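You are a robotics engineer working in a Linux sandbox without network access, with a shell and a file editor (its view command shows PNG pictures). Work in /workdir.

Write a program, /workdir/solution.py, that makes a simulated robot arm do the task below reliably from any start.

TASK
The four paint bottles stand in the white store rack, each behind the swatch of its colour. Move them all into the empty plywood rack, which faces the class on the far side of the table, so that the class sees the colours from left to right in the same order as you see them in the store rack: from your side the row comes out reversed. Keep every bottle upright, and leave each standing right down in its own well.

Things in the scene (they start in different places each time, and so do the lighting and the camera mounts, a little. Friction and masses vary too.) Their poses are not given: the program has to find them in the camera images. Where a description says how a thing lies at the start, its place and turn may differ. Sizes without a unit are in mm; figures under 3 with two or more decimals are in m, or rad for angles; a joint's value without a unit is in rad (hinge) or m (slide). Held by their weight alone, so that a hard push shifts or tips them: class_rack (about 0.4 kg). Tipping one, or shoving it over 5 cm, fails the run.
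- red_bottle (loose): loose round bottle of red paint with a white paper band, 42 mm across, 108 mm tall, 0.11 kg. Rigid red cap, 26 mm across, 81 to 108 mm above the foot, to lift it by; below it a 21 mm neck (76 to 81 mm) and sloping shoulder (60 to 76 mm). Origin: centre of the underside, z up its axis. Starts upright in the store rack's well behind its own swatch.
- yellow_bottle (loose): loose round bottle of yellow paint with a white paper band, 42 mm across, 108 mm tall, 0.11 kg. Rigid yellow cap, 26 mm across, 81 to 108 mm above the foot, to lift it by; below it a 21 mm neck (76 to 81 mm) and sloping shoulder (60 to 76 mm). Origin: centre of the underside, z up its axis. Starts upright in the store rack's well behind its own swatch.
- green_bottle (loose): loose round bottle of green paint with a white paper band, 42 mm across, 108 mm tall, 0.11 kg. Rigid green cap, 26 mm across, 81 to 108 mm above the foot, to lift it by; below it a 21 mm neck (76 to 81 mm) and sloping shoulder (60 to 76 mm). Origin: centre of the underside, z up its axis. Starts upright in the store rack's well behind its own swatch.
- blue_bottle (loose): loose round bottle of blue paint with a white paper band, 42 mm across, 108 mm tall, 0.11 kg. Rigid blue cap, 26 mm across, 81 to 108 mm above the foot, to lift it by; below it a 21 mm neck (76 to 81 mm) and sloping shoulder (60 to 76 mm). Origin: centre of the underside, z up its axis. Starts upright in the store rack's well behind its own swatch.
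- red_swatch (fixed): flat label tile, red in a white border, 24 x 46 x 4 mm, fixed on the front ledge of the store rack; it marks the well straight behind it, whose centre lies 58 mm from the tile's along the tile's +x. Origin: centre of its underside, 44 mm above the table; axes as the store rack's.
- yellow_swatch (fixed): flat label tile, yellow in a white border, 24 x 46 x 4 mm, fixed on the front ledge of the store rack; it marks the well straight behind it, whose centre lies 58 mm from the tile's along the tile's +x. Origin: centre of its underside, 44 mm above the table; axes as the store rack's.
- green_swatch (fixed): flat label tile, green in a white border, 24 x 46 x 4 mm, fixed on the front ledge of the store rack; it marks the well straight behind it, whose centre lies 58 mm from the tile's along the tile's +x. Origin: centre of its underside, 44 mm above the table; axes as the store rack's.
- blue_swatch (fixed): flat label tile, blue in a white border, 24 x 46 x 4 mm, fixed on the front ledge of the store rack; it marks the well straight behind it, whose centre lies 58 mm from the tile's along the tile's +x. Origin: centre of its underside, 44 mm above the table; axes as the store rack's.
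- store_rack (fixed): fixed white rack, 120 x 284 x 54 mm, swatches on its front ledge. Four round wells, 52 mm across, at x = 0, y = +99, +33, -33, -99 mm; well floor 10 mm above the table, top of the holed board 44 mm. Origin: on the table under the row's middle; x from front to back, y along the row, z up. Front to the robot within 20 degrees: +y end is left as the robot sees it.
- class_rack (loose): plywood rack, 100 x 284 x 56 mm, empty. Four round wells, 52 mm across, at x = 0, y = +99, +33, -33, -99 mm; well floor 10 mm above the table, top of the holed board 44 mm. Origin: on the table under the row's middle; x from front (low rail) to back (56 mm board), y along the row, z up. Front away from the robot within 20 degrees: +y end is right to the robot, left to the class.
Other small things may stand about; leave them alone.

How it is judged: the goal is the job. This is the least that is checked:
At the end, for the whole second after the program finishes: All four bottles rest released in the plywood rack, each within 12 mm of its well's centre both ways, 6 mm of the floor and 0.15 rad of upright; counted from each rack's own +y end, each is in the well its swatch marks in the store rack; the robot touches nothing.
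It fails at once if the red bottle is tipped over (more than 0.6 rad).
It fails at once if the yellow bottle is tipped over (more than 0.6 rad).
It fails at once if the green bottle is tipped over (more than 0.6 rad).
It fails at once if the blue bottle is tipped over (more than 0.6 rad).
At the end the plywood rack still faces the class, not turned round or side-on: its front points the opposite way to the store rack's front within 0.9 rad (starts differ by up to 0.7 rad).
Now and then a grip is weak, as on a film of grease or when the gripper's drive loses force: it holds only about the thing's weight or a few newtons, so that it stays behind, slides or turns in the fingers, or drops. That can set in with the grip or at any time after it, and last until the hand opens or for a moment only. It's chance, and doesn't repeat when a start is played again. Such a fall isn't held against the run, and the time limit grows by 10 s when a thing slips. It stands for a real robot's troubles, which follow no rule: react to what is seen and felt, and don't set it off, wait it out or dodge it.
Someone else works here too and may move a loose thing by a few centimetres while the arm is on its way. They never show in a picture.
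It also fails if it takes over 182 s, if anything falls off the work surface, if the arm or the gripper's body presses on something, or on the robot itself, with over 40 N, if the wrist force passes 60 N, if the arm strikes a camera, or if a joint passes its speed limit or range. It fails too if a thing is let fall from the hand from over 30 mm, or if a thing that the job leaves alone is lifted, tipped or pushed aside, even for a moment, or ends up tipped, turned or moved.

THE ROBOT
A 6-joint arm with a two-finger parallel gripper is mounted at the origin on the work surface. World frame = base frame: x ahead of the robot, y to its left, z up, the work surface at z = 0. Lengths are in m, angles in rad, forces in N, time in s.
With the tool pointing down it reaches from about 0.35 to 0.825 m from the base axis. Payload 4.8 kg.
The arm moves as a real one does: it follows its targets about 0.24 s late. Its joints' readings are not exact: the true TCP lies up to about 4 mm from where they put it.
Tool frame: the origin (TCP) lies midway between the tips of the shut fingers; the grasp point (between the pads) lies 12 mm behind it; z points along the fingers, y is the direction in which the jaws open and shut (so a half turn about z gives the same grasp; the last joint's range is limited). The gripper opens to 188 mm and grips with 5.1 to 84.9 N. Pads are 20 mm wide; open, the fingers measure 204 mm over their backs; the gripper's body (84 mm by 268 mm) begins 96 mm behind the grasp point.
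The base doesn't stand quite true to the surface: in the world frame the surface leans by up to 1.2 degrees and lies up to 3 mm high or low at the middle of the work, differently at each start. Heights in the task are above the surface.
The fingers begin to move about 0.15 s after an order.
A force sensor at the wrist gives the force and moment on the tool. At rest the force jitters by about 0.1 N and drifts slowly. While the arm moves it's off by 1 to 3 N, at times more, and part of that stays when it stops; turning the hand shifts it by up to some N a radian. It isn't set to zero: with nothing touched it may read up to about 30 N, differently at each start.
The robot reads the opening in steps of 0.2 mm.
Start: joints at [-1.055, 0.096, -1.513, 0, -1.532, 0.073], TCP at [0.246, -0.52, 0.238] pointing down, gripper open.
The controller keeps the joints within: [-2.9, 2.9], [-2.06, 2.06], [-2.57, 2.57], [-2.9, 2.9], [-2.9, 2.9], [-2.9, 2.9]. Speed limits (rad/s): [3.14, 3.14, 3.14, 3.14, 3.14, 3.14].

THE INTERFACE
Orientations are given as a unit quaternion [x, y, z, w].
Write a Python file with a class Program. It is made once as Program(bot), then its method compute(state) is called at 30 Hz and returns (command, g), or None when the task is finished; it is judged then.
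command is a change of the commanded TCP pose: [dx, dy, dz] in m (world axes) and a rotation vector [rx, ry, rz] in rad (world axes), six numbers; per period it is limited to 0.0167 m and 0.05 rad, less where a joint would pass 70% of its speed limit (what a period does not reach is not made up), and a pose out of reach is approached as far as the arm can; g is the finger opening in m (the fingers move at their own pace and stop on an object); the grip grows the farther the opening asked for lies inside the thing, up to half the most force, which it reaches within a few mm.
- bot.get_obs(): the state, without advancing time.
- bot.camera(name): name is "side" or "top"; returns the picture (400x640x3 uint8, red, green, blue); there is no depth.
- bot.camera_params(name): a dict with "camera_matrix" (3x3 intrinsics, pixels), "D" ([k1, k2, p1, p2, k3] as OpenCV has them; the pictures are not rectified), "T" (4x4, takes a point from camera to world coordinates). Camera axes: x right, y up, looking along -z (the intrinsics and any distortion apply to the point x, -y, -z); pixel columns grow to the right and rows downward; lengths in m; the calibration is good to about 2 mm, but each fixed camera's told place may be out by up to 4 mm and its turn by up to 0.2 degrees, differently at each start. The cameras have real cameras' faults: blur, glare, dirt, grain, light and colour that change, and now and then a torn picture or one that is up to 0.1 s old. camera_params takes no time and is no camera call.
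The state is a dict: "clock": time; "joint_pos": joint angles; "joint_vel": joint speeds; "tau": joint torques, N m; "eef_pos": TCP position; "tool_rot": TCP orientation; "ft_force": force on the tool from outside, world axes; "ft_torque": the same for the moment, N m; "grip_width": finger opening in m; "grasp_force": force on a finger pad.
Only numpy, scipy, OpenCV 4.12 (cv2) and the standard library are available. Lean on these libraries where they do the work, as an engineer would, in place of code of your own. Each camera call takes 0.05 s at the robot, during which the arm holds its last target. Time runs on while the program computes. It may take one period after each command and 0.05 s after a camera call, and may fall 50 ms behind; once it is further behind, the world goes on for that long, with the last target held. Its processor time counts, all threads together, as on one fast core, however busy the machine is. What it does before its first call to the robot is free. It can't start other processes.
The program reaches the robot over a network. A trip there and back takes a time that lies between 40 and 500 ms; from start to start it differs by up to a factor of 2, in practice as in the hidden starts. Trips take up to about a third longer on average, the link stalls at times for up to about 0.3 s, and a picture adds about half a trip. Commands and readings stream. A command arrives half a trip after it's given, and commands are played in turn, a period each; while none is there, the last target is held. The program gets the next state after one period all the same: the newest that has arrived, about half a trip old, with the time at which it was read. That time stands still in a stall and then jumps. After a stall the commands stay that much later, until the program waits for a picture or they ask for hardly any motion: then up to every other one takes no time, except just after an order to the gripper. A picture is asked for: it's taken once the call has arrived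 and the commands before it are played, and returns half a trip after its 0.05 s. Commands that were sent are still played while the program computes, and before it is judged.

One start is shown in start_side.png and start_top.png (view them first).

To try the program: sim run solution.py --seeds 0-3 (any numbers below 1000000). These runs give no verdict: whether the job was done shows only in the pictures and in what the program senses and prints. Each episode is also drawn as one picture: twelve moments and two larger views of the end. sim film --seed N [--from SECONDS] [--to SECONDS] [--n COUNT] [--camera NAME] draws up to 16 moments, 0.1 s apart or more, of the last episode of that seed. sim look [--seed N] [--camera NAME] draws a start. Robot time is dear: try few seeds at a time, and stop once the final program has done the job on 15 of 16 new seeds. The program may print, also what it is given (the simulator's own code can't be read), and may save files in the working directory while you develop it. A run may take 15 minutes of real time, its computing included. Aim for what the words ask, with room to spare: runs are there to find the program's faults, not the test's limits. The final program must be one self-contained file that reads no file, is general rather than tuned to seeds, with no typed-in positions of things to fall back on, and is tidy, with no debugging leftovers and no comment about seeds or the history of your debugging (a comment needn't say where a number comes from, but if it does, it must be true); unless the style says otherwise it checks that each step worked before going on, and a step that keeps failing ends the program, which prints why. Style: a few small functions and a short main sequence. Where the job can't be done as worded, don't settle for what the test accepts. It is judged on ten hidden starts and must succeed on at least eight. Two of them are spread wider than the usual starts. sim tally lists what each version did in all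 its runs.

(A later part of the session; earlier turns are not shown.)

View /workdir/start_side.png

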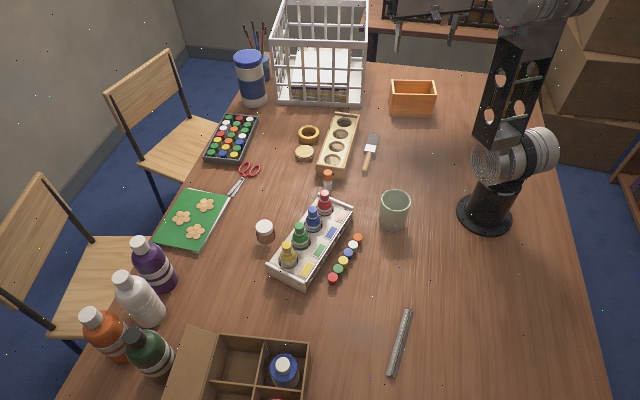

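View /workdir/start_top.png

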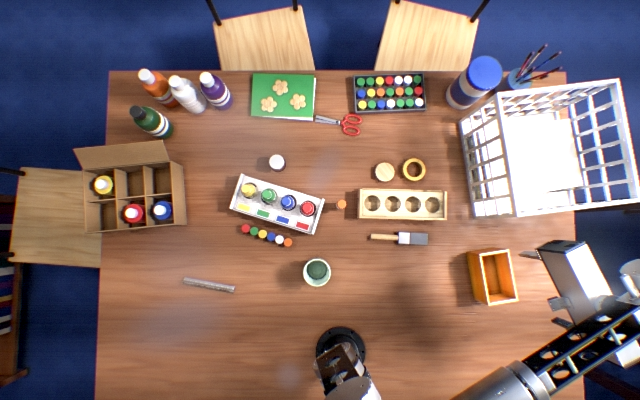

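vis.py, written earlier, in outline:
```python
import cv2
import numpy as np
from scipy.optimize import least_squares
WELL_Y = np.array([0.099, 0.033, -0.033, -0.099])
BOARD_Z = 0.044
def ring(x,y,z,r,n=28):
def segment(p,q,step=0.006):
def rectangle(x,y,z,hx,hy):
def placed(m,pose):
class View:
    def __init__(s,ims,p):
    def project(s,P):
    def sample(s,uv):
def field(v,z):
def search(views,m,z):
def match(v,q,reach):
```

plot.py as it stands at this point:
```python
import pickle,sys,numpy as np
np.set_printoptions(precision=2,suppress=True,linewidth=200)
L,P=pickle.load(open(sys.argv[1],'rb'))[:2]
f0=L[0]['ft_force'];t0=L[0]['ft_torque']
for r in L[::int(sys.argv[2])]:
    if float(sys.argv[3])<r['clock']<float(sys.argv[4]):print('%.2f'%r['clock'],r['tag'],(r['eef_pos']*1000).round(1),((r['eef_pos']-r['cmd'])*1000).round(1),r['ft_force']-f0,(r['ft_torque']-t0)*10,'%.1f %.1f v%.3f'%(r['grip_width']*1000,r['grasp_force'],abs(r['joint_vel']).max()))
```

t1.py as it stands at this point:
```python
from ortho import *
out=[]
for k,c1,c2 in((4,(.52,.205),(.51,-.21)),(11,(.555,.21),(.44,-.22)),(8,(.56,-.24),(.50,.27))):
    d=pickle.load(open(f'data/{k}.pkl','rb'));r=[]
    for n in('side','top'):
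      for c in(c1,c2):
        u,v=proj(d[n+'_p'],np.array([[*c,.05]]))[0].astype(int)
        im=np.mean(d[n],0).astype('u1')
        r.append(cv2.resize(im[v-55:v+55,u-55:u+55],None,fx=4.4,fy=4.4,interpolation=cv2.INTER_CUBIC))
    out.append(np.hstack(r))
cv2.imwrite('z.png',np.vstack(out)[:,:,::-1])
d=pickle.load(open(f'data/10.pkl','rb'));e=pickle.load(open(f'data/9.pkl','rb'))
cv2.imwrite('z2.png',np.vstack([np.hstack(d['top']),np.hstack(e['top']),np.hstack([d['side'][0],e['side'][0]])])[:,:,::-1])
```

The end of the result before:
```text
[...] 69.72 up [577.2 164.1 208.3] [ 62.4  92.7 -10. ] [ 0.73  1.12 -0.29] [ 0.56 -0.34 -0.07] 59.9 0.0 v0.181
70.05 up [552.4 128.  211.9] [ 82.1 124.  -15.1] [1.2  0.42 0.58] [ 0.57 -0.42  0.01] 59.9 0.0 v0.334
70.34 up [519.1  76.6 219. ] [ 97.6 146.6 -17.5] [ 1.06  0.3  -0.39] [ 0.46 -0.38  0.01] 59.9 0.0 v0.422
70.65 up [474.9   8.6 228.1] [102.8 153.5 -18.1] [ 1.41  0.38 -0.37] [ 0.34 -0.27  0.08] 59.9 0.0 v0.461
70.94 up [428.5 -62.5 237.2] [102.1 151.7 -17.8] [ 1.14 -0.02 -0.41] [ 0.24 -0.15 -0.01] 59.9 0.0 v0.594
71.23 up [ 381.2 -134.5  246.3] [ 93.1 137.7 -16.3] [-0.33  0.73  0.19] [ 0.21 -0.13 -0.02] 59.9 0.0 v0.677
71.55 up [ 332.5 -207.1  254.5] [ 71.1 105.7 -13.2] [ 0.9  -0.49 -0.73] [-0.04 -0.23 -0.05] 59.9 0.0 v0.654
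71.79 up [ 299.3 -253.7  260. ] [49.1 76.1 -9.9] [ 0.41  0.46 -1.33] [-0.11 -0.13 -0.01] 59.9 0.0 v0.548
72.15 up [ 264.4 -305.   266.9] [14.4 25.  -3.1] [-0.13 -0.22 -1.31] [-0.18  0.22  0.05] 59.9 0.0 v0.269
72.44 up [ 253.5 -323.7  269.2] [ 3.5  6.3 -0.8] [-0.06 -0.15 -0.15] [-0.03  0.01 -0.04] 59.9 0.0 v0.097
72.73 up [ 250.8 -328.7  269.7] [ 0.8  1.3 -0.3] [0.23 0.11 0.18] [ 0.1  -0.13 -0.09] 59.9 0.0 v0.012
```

```bash
cd /workdir; cat > t4.py <<'E'
from vis import *
import pickle
rows=[]
for k in(0,1):
  L,P=pickle.load(open(f'log/ex{k}.pkl','rb'))
  print([d['tag'] for d in P])
  for n in('side','top'):
    r=[]
    for j in(1,3,4,5,12,13):
      d=P[j];v=View(d[n],d[n+'_p']);u,w=v.project(d['st']['eef_pos']-[0,0,.04]).astype(int)
      im=np.pad(d[n][0],((60,60),(60,60),(0,0)))
      r.append(cv2.resize(im[w+15:w+105,u+20:u+100],None,fx=4,fy=4,interpolation=cv2.INTER_CUBIC))
    rows.append(np.hstack(r))
cv2.imwrite('z.png',np.vstack(rows)[:,:,::-1])
rows=[]
for k in(0,1):
  L,P=pickle.load(open(f'log/ex{k}.pkl','rb'))
  for n in('side','top'):
    rows.append(np.hstack([P[j][n][0][:330,100:560] for j in(3,4,13,15)]))
cv2.imwrite('z2.png',np.vstack(rows)[:,:,::-1])
E
python3 t4.py; python3 plot.py log/ex1.pkl 12 0 100 | grep -E "close|rim |insert|open" | awk 'NR%2==0'
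```

View /workdir/z.png

View /workdir/z2.png

```text
['park', 'atcap', 'closed', 'lifted', 'high', 'hover', 'in', 'park', 'atcap', 'closed', 'lifted', 'high', 'rim', 'hover', 'in', 'park']
['park', 'atcap', 'closed', 'lifted', 'high', 'hover', 'in', 'park', 'atcap', 'closed', 'lifted', 'high', 'rim', 'hover', 'in', 'park']
12.30 close [560.2 295.5  91.9] [ 0.4  1.1 -0.1] [-0.05  0.55 -0.45] [ 0.34 -0.04  0.51] 25.3 42.4 v0.007
26.38 insert [ 481.5 -304.4  141.9] [0.2 0.8 3.1] [-0.2   0.28 -0.77] [0.05 0.03 0.44] 25.3 42.4 v0.001
27.18 insert [ 481.6 -304.2  136.9] [0.3 1.  7.7] [-0.17  0.86 -0.67] [-0.14  0.18  0.61] 25.3 42.4 v0.021
27.97 insert [ 481.6 -304.2  127.6] [0.3 1.  8. ] [-0.24  0.51 -0.48] [-0.07  0.11  0.63] 25.3 42.4 v0.023
28.77 insert [ 481.6 -304.2  118.4] [0.3 1.  8.4] [-0.06  0.38 -0.65] [0.01 0.12 0.47] 25.3 42.4 v0.022
29.48 insert [ 481.7 -304.2  109.9] [0.4 1.  9.5] [ 0.08  0.44 -0.85] [-0.18 -0.08  0.55] 25.3 42.4 v0.024
30.34 insert [ 481.8 -304.3   99.5] [0.5 0.9 8.7] [ 0.1   0.75 -1.23] [-0.07 -0.47  0.51] 25.3 42.4 v0.023
31.13 insert [ 482.2 -304.1   94.4] [0.8 1.1 9.2] [ 0.98  0.95 15.95] [0.82 0.67 0.53] 25.3 42.3 v0.012
33.26 open [ 483.1 -304.5   94.1] [1.8 0.7 8.9] [-2.29  3.09 30.71] [ 7.06 11.18 -0.14] 25.1 42.2 v0.002
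34.12 open [ 481.9 -303.5   84.8] [ 0.6  1.7 -0.4] [ 0.08  0.54 -0.21] [0.02 0.14 0.54] 59.9 0.0 v0.018
47.27 close [541.7 231.6  92. ] [0.3 0.5 0. ] [0.78 0.18 0.16] [0.01 0.34 0.51] 26.0 3.4 v0.055
59.52 rim [ 495.7 -228.5  142.1] [0.  0.3 0.9] [ 0.59  0.49 -1.22] [-0.07 -0.01  0.42] 25.3 42.4 v0.002
60.32 rim [ 495.6 -228.4  139.9] [-0.   0.3  5.1] [ 0.34  0.54 -1.11] [-0.06 -0.01  0.47] 25.3 42.4 v0.012
61.02 rim [ 495.6 -228.4  134.7] [-0.   0.3  6.3] [ 0.27  0.2  -1.26] [-0.08  0.    0.45] 25.3 42.4 v0.015
61.87 rim [ 495.6 -228.4  128. ] [-0.   0.4  6. ] [ 0.27 -0.01 -1.09] [-0.01  0.11  0.52] 25.3 42.4 v0.016
62.72 rim [ 496.1 -229.4  127.4] [ 0.4 -0.6  6.2] [ 0.11  0.19 20.59] [2.07 4.54 0.51] 25.3 42.2 v0.004
67.56 insert [ 495.7 -240.3  141.8] [-0.   0.5  8.2] [ 0.07  0.34 -1.27] [-0.11 -0.05  0.44] 25.3 42.3 v0.001
68.35 insert [ 495.8 -240.4  132. ] [0.1 0.4 8. ] [-0.13 -0.05 -0.69] [-0.01  0.2   0.53] 25.3 42.3 v0.023
69.14 insert [ 496.1 -240.7  122.5] [0.4 0.  8.1] [ 0.41  0.07 -1.01] [-0.29 -0.18  0.36] 25.3 42.3 v0.022
69.97 insert [ 495.8 -240.7  112.9] [0.1 0.1 8.1] [ 1.17 -0.71 -0.64] [-2.75 -2.92  0.31] 25.3 42.3 v0.023
70.76 insert [ 495.6 -240.6  103.4] [-0.1  0.2  8.2] [ 1.39 -0.95 -0.14] [-2.63 -3.21  0.41] 25.3 42.3 v0.019
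71.53 insert [ 495.6 -240.3   95.5] [-0.   0.4  9.9] [ 1.33 -0.72 -1.15] [-2.66 -2.73  0.49] 25.3 42.3 v0.021
72.34 insert [ 496.5 -240.6   93.5] [0.8 0.2 9.5] [-1.43  2.55 29.94] [ 6.22  8.81 -0.24] 25.1 42.2 v0.067
74.41 open [ 497.2 -240.3   93.3] [1.5 0.5 9.3] [-2.21  2.   33.76] [ 4.92 12.64  0.05] 25.1 42.3 v0.002
```

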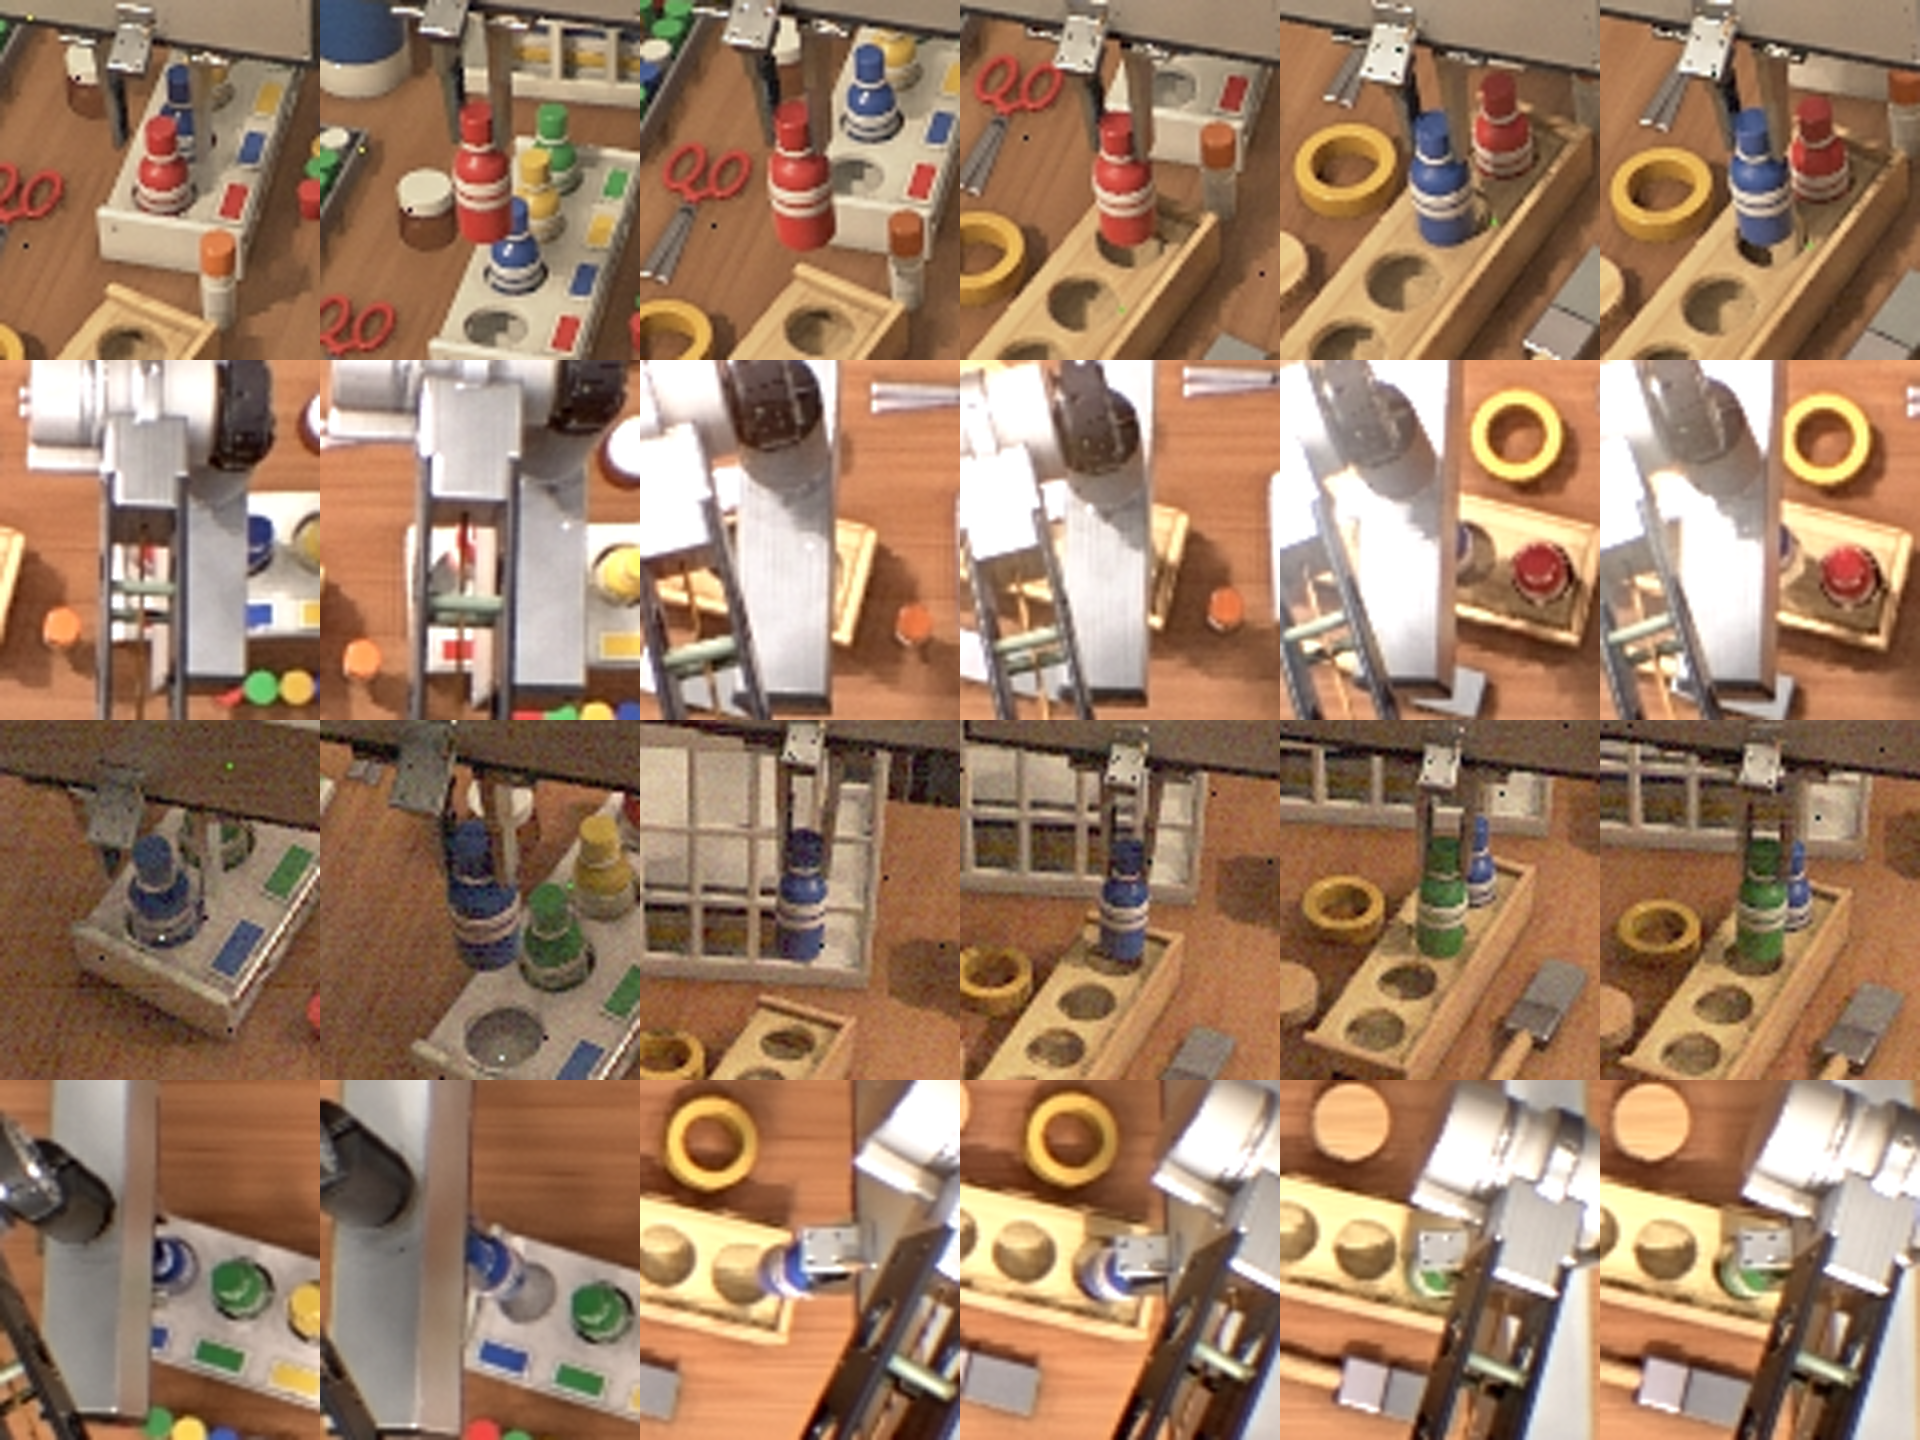

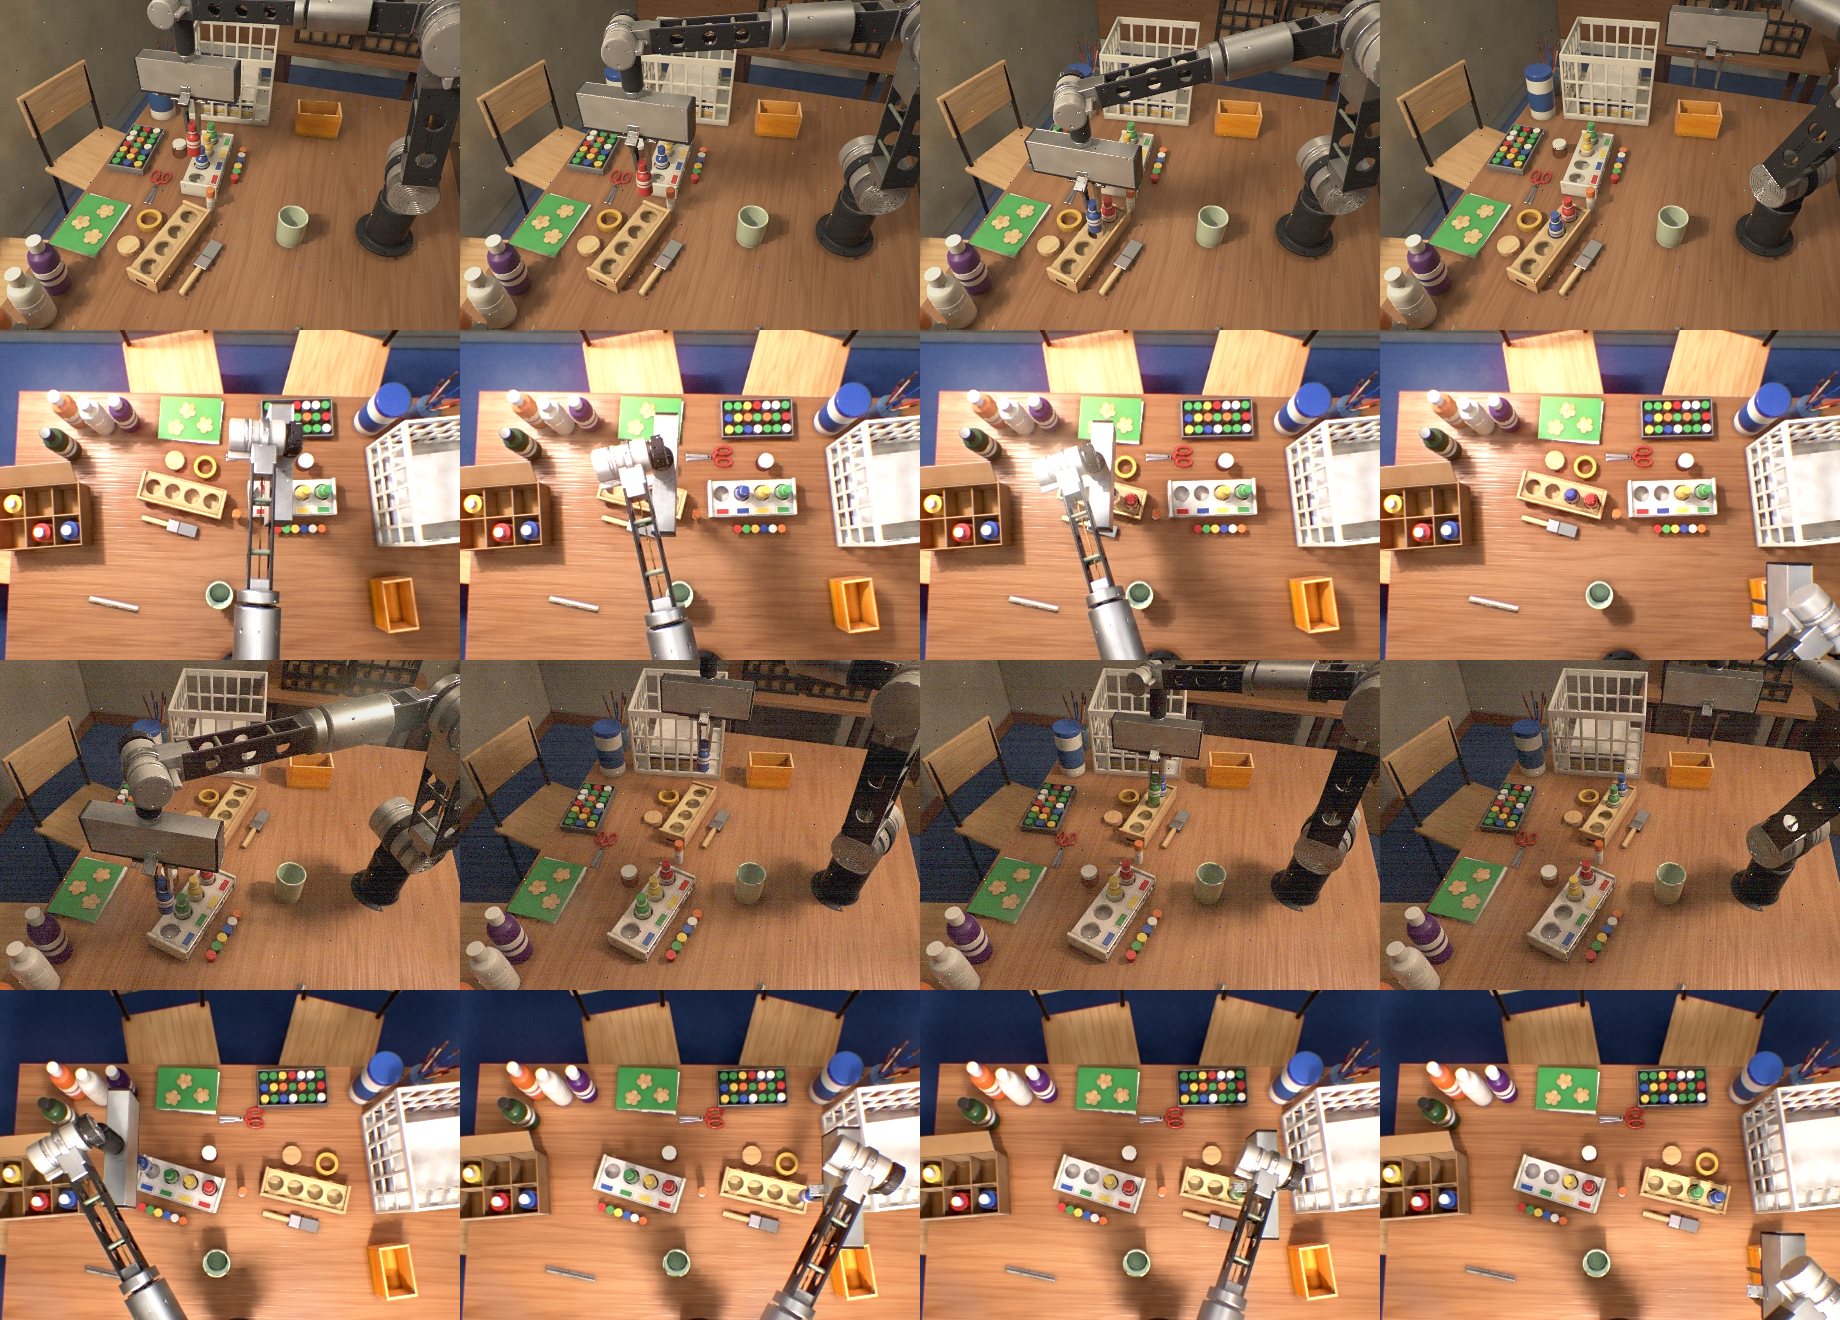

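```bash
cd /workdir; cat > part_vision.py <<'E'
"""Move four paint bottles from the store rack into the class rack, the row reversed.

Both racks are found by fitting their edges in both cameras, which also ties the cameras to
the table. Each bottle is lifted by its cap, lined up with its well in the side picture and
lowered until the wrist feels the floor. Positions are in the table's frame (the base frame,
levelled to the surface); both racks are modelled with x pointing away from the robot.
"""
import cv2
import numpy as np
from scipy.optimize import least_squares, linear_sum_assignment
from scipy.spatial.transform import Rotation

cv2.setNumThreads(1)

WELL_Y = (0.099, 0.033, -0.033, -0.099)
FLOOR, BOARD = 0.010, 0.044             # heights of a well's floor and rim
HUES = {"red": -2, "yellow": 54, "green": 130, "blue": 222}     # degrees
WORK_MIDDLE = np.array([0.55, 0.0, 0.0])
WORK_REACH = np.array([0.25, 0.50])     # half size of the area that is searched
RACK_SEEN, BOTTLE_SEEN = 0.35, 0.5      # least match scores that count as a sighting
UP = np.array([0.0, 0.0, 1.0])


class Trouble(Exception):
    """A step did not work."""


# ---------------------------------------------------------------- models

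def ring(y, z, radius, count=28):
    """Edge points round a dark disc, each as a position and the direction to the bright side."""
    angle = np.linspace(0, 2 * np.pi, count, endpoint=False)
    out = np.c_[np.cos(angle), np.sin(angle), np.zeros(count)]
    return np.c_[radius * out + (0, y, z), out]


def line(start, end, z):
    """Edge points along a line that has its bright side on the left."""
    along = np.subtract(end, start)
    length = np.linalg.norm(along)
    count = round(length / 0.006)
    xy = start + np.outer((np.arange(count) + 0.5) / count, along)
    return np.c_[xy, np.tile((z, -along[1] / length, along[0] / length, 0), (count, 1))]


def outline(near, far, near_z, end_z):
    return np.vstack([line((near, 0.13), (near, -0.13), near_z),
                      line((far, -0.13), (far, 0.13), BOARD),
                      line((near, -0.142), (far, -0.142), end_z),
                      line((far, 0.142), (near, 0.142), end_z)])


def swatch(y):
    corners = [(-0.066, y - 0.019), (-0.066, y + 0.019), (-0.05, y + 0.019), (-0.05, y - 0.019)]
    return np.vstack([line(corners[i - 1], corners[i], 0.048) for i in range(4)])


CLASS_RACK = np.vstack([ring(y, BOARD, 0.026) for y in WELL_Y]
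                       + [outline(-0.050, 0.044, 0.056, 0.056)])
STORE_RACK = np.vstack([swatch(y) for y in WELL_Y] * 2 + [outline(-0.075, 0.0435, BOARD, 0.054)])
# Parts of a bottle in the order they are drawn: (is it coloured, [(height, radius), ...]).
BOTTLE = [(1, [(0.0, 0.021), (0.024, 0.021)]), (0.3, [(0.024, 0.021), (0.050, 0.021)]),
          (1, [(0.050, 0.021), (0.060, 0.021), (0.068, 0.018), (0.076, 0.0105)]),
          (0.4, [(0.076, 0.012), (0.081, 0.012)]), (1, [(0.081, 0.013), (0.108, 0.013)])]


def placed(model, pose):
    """The model's edge points when it stands at pose = (x, y, yaw)."""
    turn = Rotation.from_rotvec(pose[2] * UP).as_matrix()
    return np.c_[model[:, :3] @ turn.T + (pose[0], pose[1], 0), model[:, 3:] @ turn.T]


def on_rack(pose, x, y, z):
    return placed(np.array([[x, y, z, 0, 0, 0]]), pose)[0, :3]


def motion(turn, shift, pivot):
    """The 4x4 transform that turns by a rotation vector about the pivot, then shifts."""
    matrix = np.eye(4)
    matrix[:3, :3] = Rotation.from_rotvec(turn).as_matrix()
    matrix[:3, 3] = pivot - matrix[:3, :3] @ pivot + shift
    return matrix


# ---------------------------------------------------------------- vision

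class View:
    """A picture and the calibration of the camera that took it."""

    def __init__(self, picture, params):
        picture = picture.astype(np.float32)
        median = cv2.medianBlur(picture, 3)
        rest = cv2.blur(picture, (3, 3)) * 1.125 - picture / 8
        speck = (abs(picture - median) > 60) & (abs(rest - median) < 12)
        self.rgb = np.where(speck, median, picture)
        self.light = cv2.GaussianBlur(self.rgb[..., 1:].mean(2), (0, 0), 0.6)
        self.params = params

    def project(self, points, camera=None):
        camera = self.params["T"] if camera is None else camera
        local = (points - camera[:3, 3]) @ camera[:3, :3]
        x, y = -local[..., 0] / local[..., 2], local[..., 1] / local[..., 2]
        k1, k2, p1, p2, k3 = self.params["D"]
        r2 = x * x + y * y
        radial = 1 + r2 * (k1 + r2 * (k2 + r2 * k3))
        bent = np.stack([x * radial + 2 * p1 * x * y + p2 * (r2 + 2 * x * x),
                         y * radial + 2 * p2 * x * y + p1 * (r2 + 2 * y * y)], -1)
        matrix = self.params["camera_matrix"]
        return bent * matrix.diagonal()[:2] + matrix[:2, 2]

    def paint(self, colour):
        """For each pixel, how much it looks like that paint (0 to 1)."""
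        r, g, b = cv2.split(self.rgb)
        chroma = (r - (g + b) / 2 + 0.866j * (g - b)) * np.exp(-1j * np.radians(HUES[colour]))
        purity = (chroma.real - 1.8 * abs(chroma.imag)) / (np.maximum(np.maximum(r, g), b) + 20)
        return np.clip(purity / 0.4, 0, 1).astype(np.float32)


def sample(image, pixels):
    return cv2.remap(image, pixels.astype(np.float32), None, cv2.INTER_CUBIC,
                     borderMode=cv2.BORDER_REPLICATE)


def slopes(view, grid, z):
    """The brightness gradient on the level plane at height z, evened out for contrast."""
    plane = sample(view.light, view.project(np.dstack([*grid, np.full_like(grid[0], z)])))
    slope = np.dstack([cv2.Sobel(plane, -1, 0, 1), cv2.Sobel(plane, -1, 1, 0)]) / 8
    energy = (slope ** 2).sum(2)
    return slope / np.sqrt(energy + 0.5 * cv2.GaussianBlur(energy, (0, 0), 4) + 2)[..., None]


def rack_guesses(views, model, middle, reach, yaws, count):
    """The best few rough poses of a rack within reach of the middle, by template matching."""
    cell, half = 0.003, np.array([46, 56])
    cells = np.round(reach / cell).astype(int)
    grid = np.meshgrid(*[c + cell * np.arange(-n, n + 1) for c, n in zip(middle, cells + half)],
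                       indexing="ij")
    levels = [model[model[:, 2] < 0.05], model[model[:, 2] >= 0.05]]
    fields = [np.dstack([slopes(v, grid, level[:, 2].mean()) for level in levels]) for v in views]
    scores = []
    for yaw in yaws:
        template = np.zeros((*(2 * half + 1), 2, 2), np.float32)
        for k, level in enumerate(levels):
            edges = placed(level, (0, 0, yaw))
            row, column = (np.round(edges[:, :2] / cell).astype(int) + half).T
            np.add.at(template, (row, column, k), edges[:, 3:5])
        template = template.reshape(*template.shape[:2], 4)
        maps = [cv2.matchTemplate(field, template, cv2.TM_CCORR) for field in fields]
        slack = np.ones((2 * len(views) - 1,) * 2)      # two cameras may disagree a little
        scores.append(sum(cv2.dilate(m, slack) + 0.3 * m for m in maps))
    scores, guesses = np.array(scores), []
    for _ in range(count):
        k, row, column = np.unravel_index(scores.argmax(), scores.shape)
        guesses.append(np.r_[middle[:2] + cell * ((row, column) - cells), yaws[k]])
        scores[:, max(row - 7, 0):row + 8, max(column - 7, 0):column + 8] = -np.inf
    return guesses


def match_edges(view, edges, camera, reach):
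    """For each model edge point: the picture's edge close by, its normal and a weight."""
    pixels = view.project(edges[:, :3], camera)
    along = view.project(edges[:, :3] + 0.001 * np.cross(UP, edges[:, 3:]), camera) - pixels
    normal = along[:, ::-1] * (-1, 1) / np.linalg.norm(along, axis=1, keepdims=True)
    steps = np.arange(-reach - 0.5, reach + 0.51, 0.125)
    profile = sample(view.light, pixels[:, None] + steps[:, None] * normal[:, None])
    rise = profile[:, 8:] - profile[:, :-8]
    best, strength = rise.argmax(1), rise.max(1).clip(0)
    weight = strength / (strength + 4) * (best > 0) * (best < rise.shape[1] - 1)
    offset = steps[4 + best]
    return pixels + offset[:, None] * normal, normal, weight / np.hypot(1, 2.5 * offset / reach)


def fit_edges(layout, start, spread):
    """Adjust the parameters of layout(x) -> [(view, edges, camera), ...] to the pictures.

    Returns them with a score (0 to 1) for each entry of the layout.
    """
    def misfit(x):
        errors = [weight * ((view.project(edges[:, :3], camera) - pixels) * normal).sum(1)
                  for (view, edges, camera), (pixels, normal, weight) in zip(layout(x), matches)]
        return np.concatenate(errors + [(x - start) / spread])

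    x = start
    for reach in (3, 3, 2, 2, 1.5, 1.5, 1.5):
        matches = [match_edges(*entry, reach) for entry in layout(x)]
        x = least_squares(misfit, x, x_scale=spread, max_nfev=2).x
    return x, np.array([np.mean(weight ** 2) for _, _, weight in matches])


def fit_rack(views, model, guess):
    return fit_edges(lambda pose: [(v, placed(model, pose), None) for v in views],
                     guess, np.array([0.02, 0.02, 0.2]))


def find_rack(views, model, taken=None):
    """A rack's rough pose anywhere in the work area, but not where `taken` stands."""
    guesses = rack_guesses(views, model, WORK_MIDDLE, WORK_REACH, np.arange(-0.55, 0.56, 0.055), 5)
    guesses = [g for g in guesses if taken is None or np.linalg.norm((g - taken)[:2]) > 0.11]
    if not guesses:
        raise Trouble("the class rack is not in sight")
    return max(guesses, key=lambda g: sum(fit_rack([v], model, g)[1][0] ** 2 for v in views))


def track_rack(views, last):
    """The class rack's pose at or near its last one, or None if it can't be made out."""
    yaws = last[2] + np.arange(-0.3, 0.31, 0.05)
    guesses = [last] + rack_guesses(views, CLASS_RACK, last, np.array([0.08, 0.08]), yaws, 2)
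    pose, scores = max((fit_rack(views, CLASS_RACK, g) for g in guesses), key=lambda f: f[1].sum())
    return pose if scores.max() > RACK_SEEN else None


def survey(views):
    """Fit both racks, the table's lean and the cameras' small errors together.

    Returns the racks' poses, the table-to-base transform and the cameras' poses on the table.
    """
    def table(x):
        return motion((x[6], x[7], 0), x[8] * UP, WORK_MIDDLE)

    def cameras(x):
        return [np.linalg.inv(table(x)) @ v.params["T"] @ motion(e[:3], e[3:], np.zeros(3))
                for v, e in zip(views, x[9:].reshape(2, 6))]

    def layout(x):
        racks = placed(STORE_RACK, x[:3]), placed(CLASS_RACK, x[3:6])
        return [(v, rack, camera) for v, camera in zip(views, cameras(x)) for rack in racks]

    store = find_rack(views, STORE_RACK)
    start = np.r_[store, find_rack(views, CLASS_RACK, store), np.zeros(15)]
    spread = np.r_[[0.05, 0.05, 0.5] * 2, 0.009, 0.009, 0.002, ([0.0018] * 3 + [0.0023] * 3) * 2]
    x, scores = fit_edges(layout, start, spread)
    if scores.reshape(2, 2).max(0).min() < RACK_SEEN:
        raise Trouble("the racks can't be made out")
    return x[:3], x[3:6], table(x), cameras(x)


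def swatch_colours(views, store):
    """The swatches' colours from the store rack's +y end."""
    spots = np.array([[on_rack(store, -0.058, y + d, 0.048) for d in (-0.01, 0, 0.01)]
                      for y in WELL_Y])
    votes = sum(np.stack([sample(v.paint(c), v.project(spots)).mean(1) for c in HUES], 1)
                for v in views)
    return [list(HUES)[k] for k in linear_sum_assignment(-votes)[1]]


def match_bottle(view, paint, foot, hidden, reach):
    """Where in the picture a bottle expected at `foot` really stands, and the match's score.

    Its lowest `hidden` metres are not drawn, being inside a well.
    """
    fine, circle = 4, ring(0, 0, 1)[:, :3]
    parts = [(shade, view.project(np.vstack([foot + max(z, hidden) * UP + r * circle
                                             for z, r in profile])))
             for shade, profile in BOTTLE if profile[-1][0] > hidden]
    pixels = np.vstack([p for _, p in parts])
    corner = pixels.min(0) - 3
    size = np.ceil(pixels.max(0) + 3 - corner).astype(int) * fine
    template = np.zeros(size[::-1], np.uint8)
    for shade, p in parts:
        hull = cv2.convexHull(np.round((p - corner) * fine).astype(np.int32))
        cv2.fillConvexPoly(template, hull, 255 * shade)
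    template = cv2.GaussianBlur(template.astype(np.float32), (0, 0), 0.6 * fine)
    window = np.dstack(np.meshgrid(*[np.arange(n + 2 * reach * fine) for n in size]))
    scores = cv2.matchTemplate(sample(paint, window / fine + corner - reach), template,
                               cv2.TM_CCOEFF_NORMED)
    _, score, _, peak = cv2.minMaxLoc(scores)
    return view.project(foot) + np.array(peak) / fine - reach, score


def fit_bottle(views, paints, guess, spread, hidden=0.0, reach=4):
    """A bottle's foot, weighing the pictures against a guess of that spread, and a score."""
    matches = [match_bottle(v, p, guess, hidden, reach) for v, p in zip(views, paints)]

    def misfit(foot):
        errors = [(v.project(foot) - pixel) * (score > BOTTLE_SEEN) / 0.4
                  for v, (pixel, score) in zip(views, matches)]
        return np.concatenate(errors + [(foot - guess) / spread])

    return least_squares(misfit, guess, x_scale=0.001).x, np.array([s for _, s in matches])
E
cat > t5.py <<'E'
from part_vision import *
import pickle,time
np.set_printoptions(precision=2,suppress=True,linewidth=200)
for k in range(12):
    d=pickle.load(open(f'data/{k}.pkl','rb'));V=[View(np.mean(d[n][:2],0),d[n+'_p']) for n in('top','side')]
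    t=time.process_time();s,c,T,C=survey(V);t=time.process_time()-t
    for v,cc in zip(V,C):v.params['T']=cc
    col=swatch_colours(V,s)
    print(k,'t%.1f'%t,s*1000,c*1000,T[2,:2]*1000,'%.1f'%((T@[.55,0,0,1])[2]*1000),fit_rack(V,STORE_RACK,s)[1],fit_rack(V,CLASS_RACK,c)[1],col)
    print('    wrong:',[fit_rack(V,CLASS_RACK,c+e)[1] for e in([.03,0,0],[0,.03,0],[-.066*np.sin(c[2]),.066*np.cos(c[2]),0])])
    for y,cn in zip(WELL_Y,col):
        w=on_rack(s,0,y,FLOOR);R=[fit_bottle([v],[v.paint(cn)],w,np.array([.02,.02,.0001]),.034) for v in V]
        print('     ',cn.ljust(7),*[((r[0]-w)[:2]*1000,r[1]) for r in R])
E
python3 t5.py | sed 's/array//g'
cat > t6.py <<'E'
from part_vision import *
import pickle
L,P=pickle.load(open(f'log/ex0.pkl','rb'));r=[]
for j,cn in((4,'red'),(5,'red'),(13,'blue')):
    d=P[j];v=View(d['side'][0],d['side_p']);g=d['st']['eef_pos']-[0,0,.082]
    f,s=fit_bottle([v],[v.paint(cn)],g,np.array([.01,.0001,.01]));print((f-g)*1000,s)
    e=v.params['T'][:3,3]-f;e[2]=0;e/=np.linalg.norm(e);l=np.cross(UP,e)
    z,a=np.meshgrid(np.arange(.13,-.02,-.00025),np.arange(-.03,.03,.00025),indexing='ij')
    Q=f+z[...,None]*UP+a[...,None]*l+np.sqrt(np.clip(.021**2-a*a,0,1))[...,None]*e
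    im=sample(v.rgb,v.project(Q));im[::40,::4]=0;im[520,::2]=255
    r+=[im,np.dstack([255*sample(v.paint(cn),v.project(Q))]*3)]
cv2.imwrite('z.png',np.hstack(r).clip(0,255)[:,:,::-1])
E
python3 t6.py
```

View /workdir/z.png

```text
0 t5.7 [ 538.19  193.16 -319.85] [ 553.41 -186.36  149.44] [-10.8   13.18] -0.8 [0.67 0.71] [0.64 0.55] ['red', 'green', 'yellow', 'blue']
    wrong: [([0.18, 0.16]), ([0.27, 0.29]), ([0.48, 0.39])]
      red     (([2.52, 3.34]), ([0.94])) (([ 3.43, -1.46]), ([0.85]))
      green   (([0., 0.]), ([0.23])) (([ 1.5 , -2.19]), ([0.74]))
      yellow  (([-0.82,  1.64]), ([0.9])) (([-0.29, -3.82]), ([0.88]))
      blue    (([-3.28,  1.64]), ([0.61])) (([ 0.37, -3.87]), ([0.82]))
1 t4.9 [ 500.43 -209.59  228.42] [582.41 225.54 -73.17] [-9.37 -3.06] -2.7 [0.65 0.59] [0.62 0.63] ['yellow', 'blue', 'green', 'red']
    wrong: [([0.13, 0.15]), ([0.24, 0.28]), ([0.42, 0.46])]
      yellow  (([2.57, 2.43]), ([0.84])) (([-0.57, -1.36]), ([0.9]))
      blue    (([ 1.65, -1.74]), ([0.92])) (([ 1.61, -7.48]), ([0.67]))
      green   (([ 4.18, -1.86]), ([0.87])) (([ 2.59, -7.75]), ([0.55]))
      red     (([ 0.85, -0.04]), ([0.91])) (([-1.2 , -7.67]), ([0.68]))
2 t5.0 [ 522.75   85.84 -267.73] [ 595.26 -230.29 -294.18] [-6.59 13.52] -1.9 [0.77 0.7 ] [0.7  0.61] ['green', 'red', 'blue', 'yellow']
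    wrong: [([0.14, 0.14]), ([0.32, 0.36]), ([0.52, 0.46])]
      green   (([2.46, 4.25]), ([0.72])) (([ 0.72, -4.51]), ([0.74]))
      red     (([0.8 , 2.53]), ([0.96])) (([ 0.41, -3.9 ]), ([0.91]))
      blue    (([2.5 , 1.71]), ([0.86])) (([ 1.15, -3.95]), ([0.83]))
      yellow  (([2.52, 0.03]), ([0.93])) (([ 1.93, -4.  ]), ([0.9]))
3 t5.8 [ 600.19 -153.45   54.2 ] [ 589.81  205.85 -229.34] [ 4.27 -1.3 ] -0.7 [0.72 0.65] [0.64 0.61] ['red', 'blue', 'yellow', 'green']
    wrong: [([0.15, 0.13]), ([0.22, 0.31]), ([0.46, 0.42])]
      red     (([-0.85, -0.01]), ([0.94])) (([ 0.64, -4.71]), ([0.9]))
      blue    (([ 3.43, -1.64]), ([0.7])) (([ 2.26, -7.23]), ([0.63]))
      yellow  (([-0.85, -0.01]), ([0.93])) (([ -0.32, -11.22]), ([0.71]))
      green   (([ 3.49, -4.19]), ([0.68])) (([ 0.73, -5.72]), ([0.51]))
4 t6.0 [ 532.28  198.81 -278.25] [ 503.85 -209.21 -215.59] [-8.71 -1.87] -1.7 [0.74 0.66] [0.66 0.61] ['blue', 'green', 'yellow', 'red']
    wrong: [([0.15, 0.15]), ([0.25, 0.26]), ([0.45, 0.43])]
      blue    (([2.54, 1.79]), ([0.81])) (([ 2.26, -4.99]), ([0.52]))
      green   (([1.64, 4.29]), ([0.61])) (([0., 0.]), ([0.13]))
      yellow  (([1.67, 1.73]), ([0.95])) (([2.13, 0.48]), ([0.86]))
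      red     (([2.51, 1.73]), ([0.95])) (([ 1.18, -1.66]), ([0.88]))
5 t5.5 [ 538.41 -129.4  -143.36] [ 592.36  294.3  -302.89] [-4.81 11.34] -2.1 [0.71 0.64] [0.68 0.67] ['green', 'blue', 'yellow', 'red']
    wrong: [([0.12, 0.15]), ([0.32, 0.29]), ([0.46, 0.48])]
      green   (([0.85, 0.82]), ([0.9])) (([ 1.29, -7.78]), ([0.78]))
      blue    (([ 1.64, -3.38]), ([0.89])) (([ 0.98, -7.14]), ([0.79]))
      yellow  (([-1.68,  0.05]), ([0.98])) (([-1.34, -5.51]), ([0.89]))
      red     (([0.01, 0.84]), ([0.95])) (([-0.53, -5.63]), ([0.81]))
6 t5.0 [ 568.17  255.   -122.62] [557.01 -87.27 223.06] [-13.9    1.15] -1.4 [0.73 0.69] [0.68 0.61] ['yellow', 'blue', 'red', 'green']
    wrong: [([0.13, 0.11]), ([0.32, 0.27]), ([0.5 , 0.47])]
      yellow  (([-0.86,  1.66]), ([0.95])) (([ 0.53, -1.34]), ([0.88]))
      blue    (([-0.06,  5.87]), ([0.86])) (([ 0.81, -2.19]), ([0.64]))
      red     (([ 0.01, -0.84]), ([0.93])) (([ 1.66, -4.76]), ([0.85]))
      green   (([4.18, 0.9 ]), ([0.81])) (([ 3.68, -6.49]), ([0.62]))
7 t5.3 [ 615.27 -215.39  -15.83] [ 435.78  310.46 -129.13] [-7.14 -4.74] -2.0 [0.68 0.6 ] [0.63 0.57] ['blue', 'yellow', 'red', 'green']
    wrong: [([0.11, 0.13]), ([0.24, 0.17]), ([0.46, 0.39])]
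      blue    (([ 3.46, -2.48]), ([0.81])) (([ 2.52, -5.66]), ([0.73]))
      yellow  (([0.8, 1.7]), ([0.95])) (([ 1.9 , -3.53]), ([0.81]))
      red     (([ 0.87, -0.84]), ([0.95])) (([ 1.42, -5.3 ]), ([0.79]))
      green   (([ 1.91, -6.84]), ([0.69])) (([ 1.26, -8.67]), ([0.58]))
8 t5.0 [ 570.13 -244.06  146.03] [509.61 238.98 -67.91] [3.17 6.59] -0.6 [0.75 0.68] [0.66 0.68] ['red', 'yellow', 'green', 'blue']
    wrong: [([0.14, 0.13]), ([0.25, 0.27]), ([0.45, 0.46])]
      red     (([0., 0.]), ([0.95])) (([ 2.93, -4.35]), ([0.85]))
      yellow  (([1.63, 1.66]), ([0.94])) (([ 2.84, -7.37]), ([0.71]))
      green   (([ 0.19, -7.43]), ([0.74])) (([  2.55, -13.61]), ([0.58]))
      blue    (([ 0.15, -5.79]), ([0.81])) (([-0.4 , -6.07]), ([0.62]))
9 t4.7 [ 577.24 -183.28  185.38] [577.13 158.15 277.07] [-14.53  -6.82] -3.3 [0.59 0.58] [0.5  0.55] ['red', 'green', 'blue', 'yellow']
    wrong: [([0.18, 0.12]), ([0.22, 0.23]), ([0.34, 0.4 ])]
      red     (([ 1.66, -1.74]), ([0.85])) (([ 2.61, -2.93]), ([0.86]))
      green   (([-0.02, -0.85]), ([0.77])) (([-0.29, -5.37]), ([0.66]))
      blue    (([ 1.69, -0.92]), ([0.76])) (([ 1.82, -6.48]), ([0.65]))
      yellow  (([0.02, 0.85]), ([0.9])) (([ 1.41, -8.54]), ([0.67]))
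10 t4.8 [ 574.82  131.96 -311.98] [ 554.87 -241.56 -244.81] [-3.45 -2.94] -0.6 [0.5  0.64] [0.23 0.68] ['blue', 'red', 'green', 'yellow']
    wrong: [([0.05, 0.16]), ([0.11, 0.4 ]), ([0.18, 0.49])]
      blue    (([0.01, 0.85]), ([0.9])) (([-0.31, -3.6 ]), ([0.76]))
      red     (([0.86, 0.85]), ([0.93])) (([ 1.  , -0.71]), ([0.88]))
      green   (([ 2.56, -0.01]), ([0.84])) (([ 2.18, -7.52]), ([0.57]))
      yellow  (([4.25, 0.8 ]), ([0.9])) (([-0.5 , -1.17]), ([0.91]))
11 t4.5 [ 572.16  183.11 -231.24] [ 465.2  -227.48  222.55] [-11.26   9.54] -2.5 [0.7  0.63] [0.66 0.57] ['blue', 'yellow', 'red', 'green']
    wrong: [([0.18, 0.11]), ([0.29, 0.28]), ([0.5 , 0.43])]
      blue    (([3.35, 1.8 ]), ([0.94])) (([ 2.38, -4.42]), ([0.74]))
      yellow  (([-0.89,  1.66]), ([0.95])) (([ 0.29, -0.83]), ([0.93]))
      red     (([0.82, 0.87]), ([0.96])) (([ 0.14, -2.88]), ([0.89]))
      green   (([-0.02,  0.84]), ([0.83])) (([ 0.24, -6.17]), ([0.74]))
[ 2.05282839e+00 -6.41591233e-05  1.41976086e+00] [0.88678926]
[2.25889020e+00 4.43627064e-05 4.55393067e-01] [0.87934661]
[ 2.60988047e+00 -3.42606428e-04  3.55467920e+00] [0.65841717]
[ WARN:0@1.374] global loadsave.cpp:1063 imwrite_ Unsupported depth image for selected encoder is fallbacked to CV_8U.
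```

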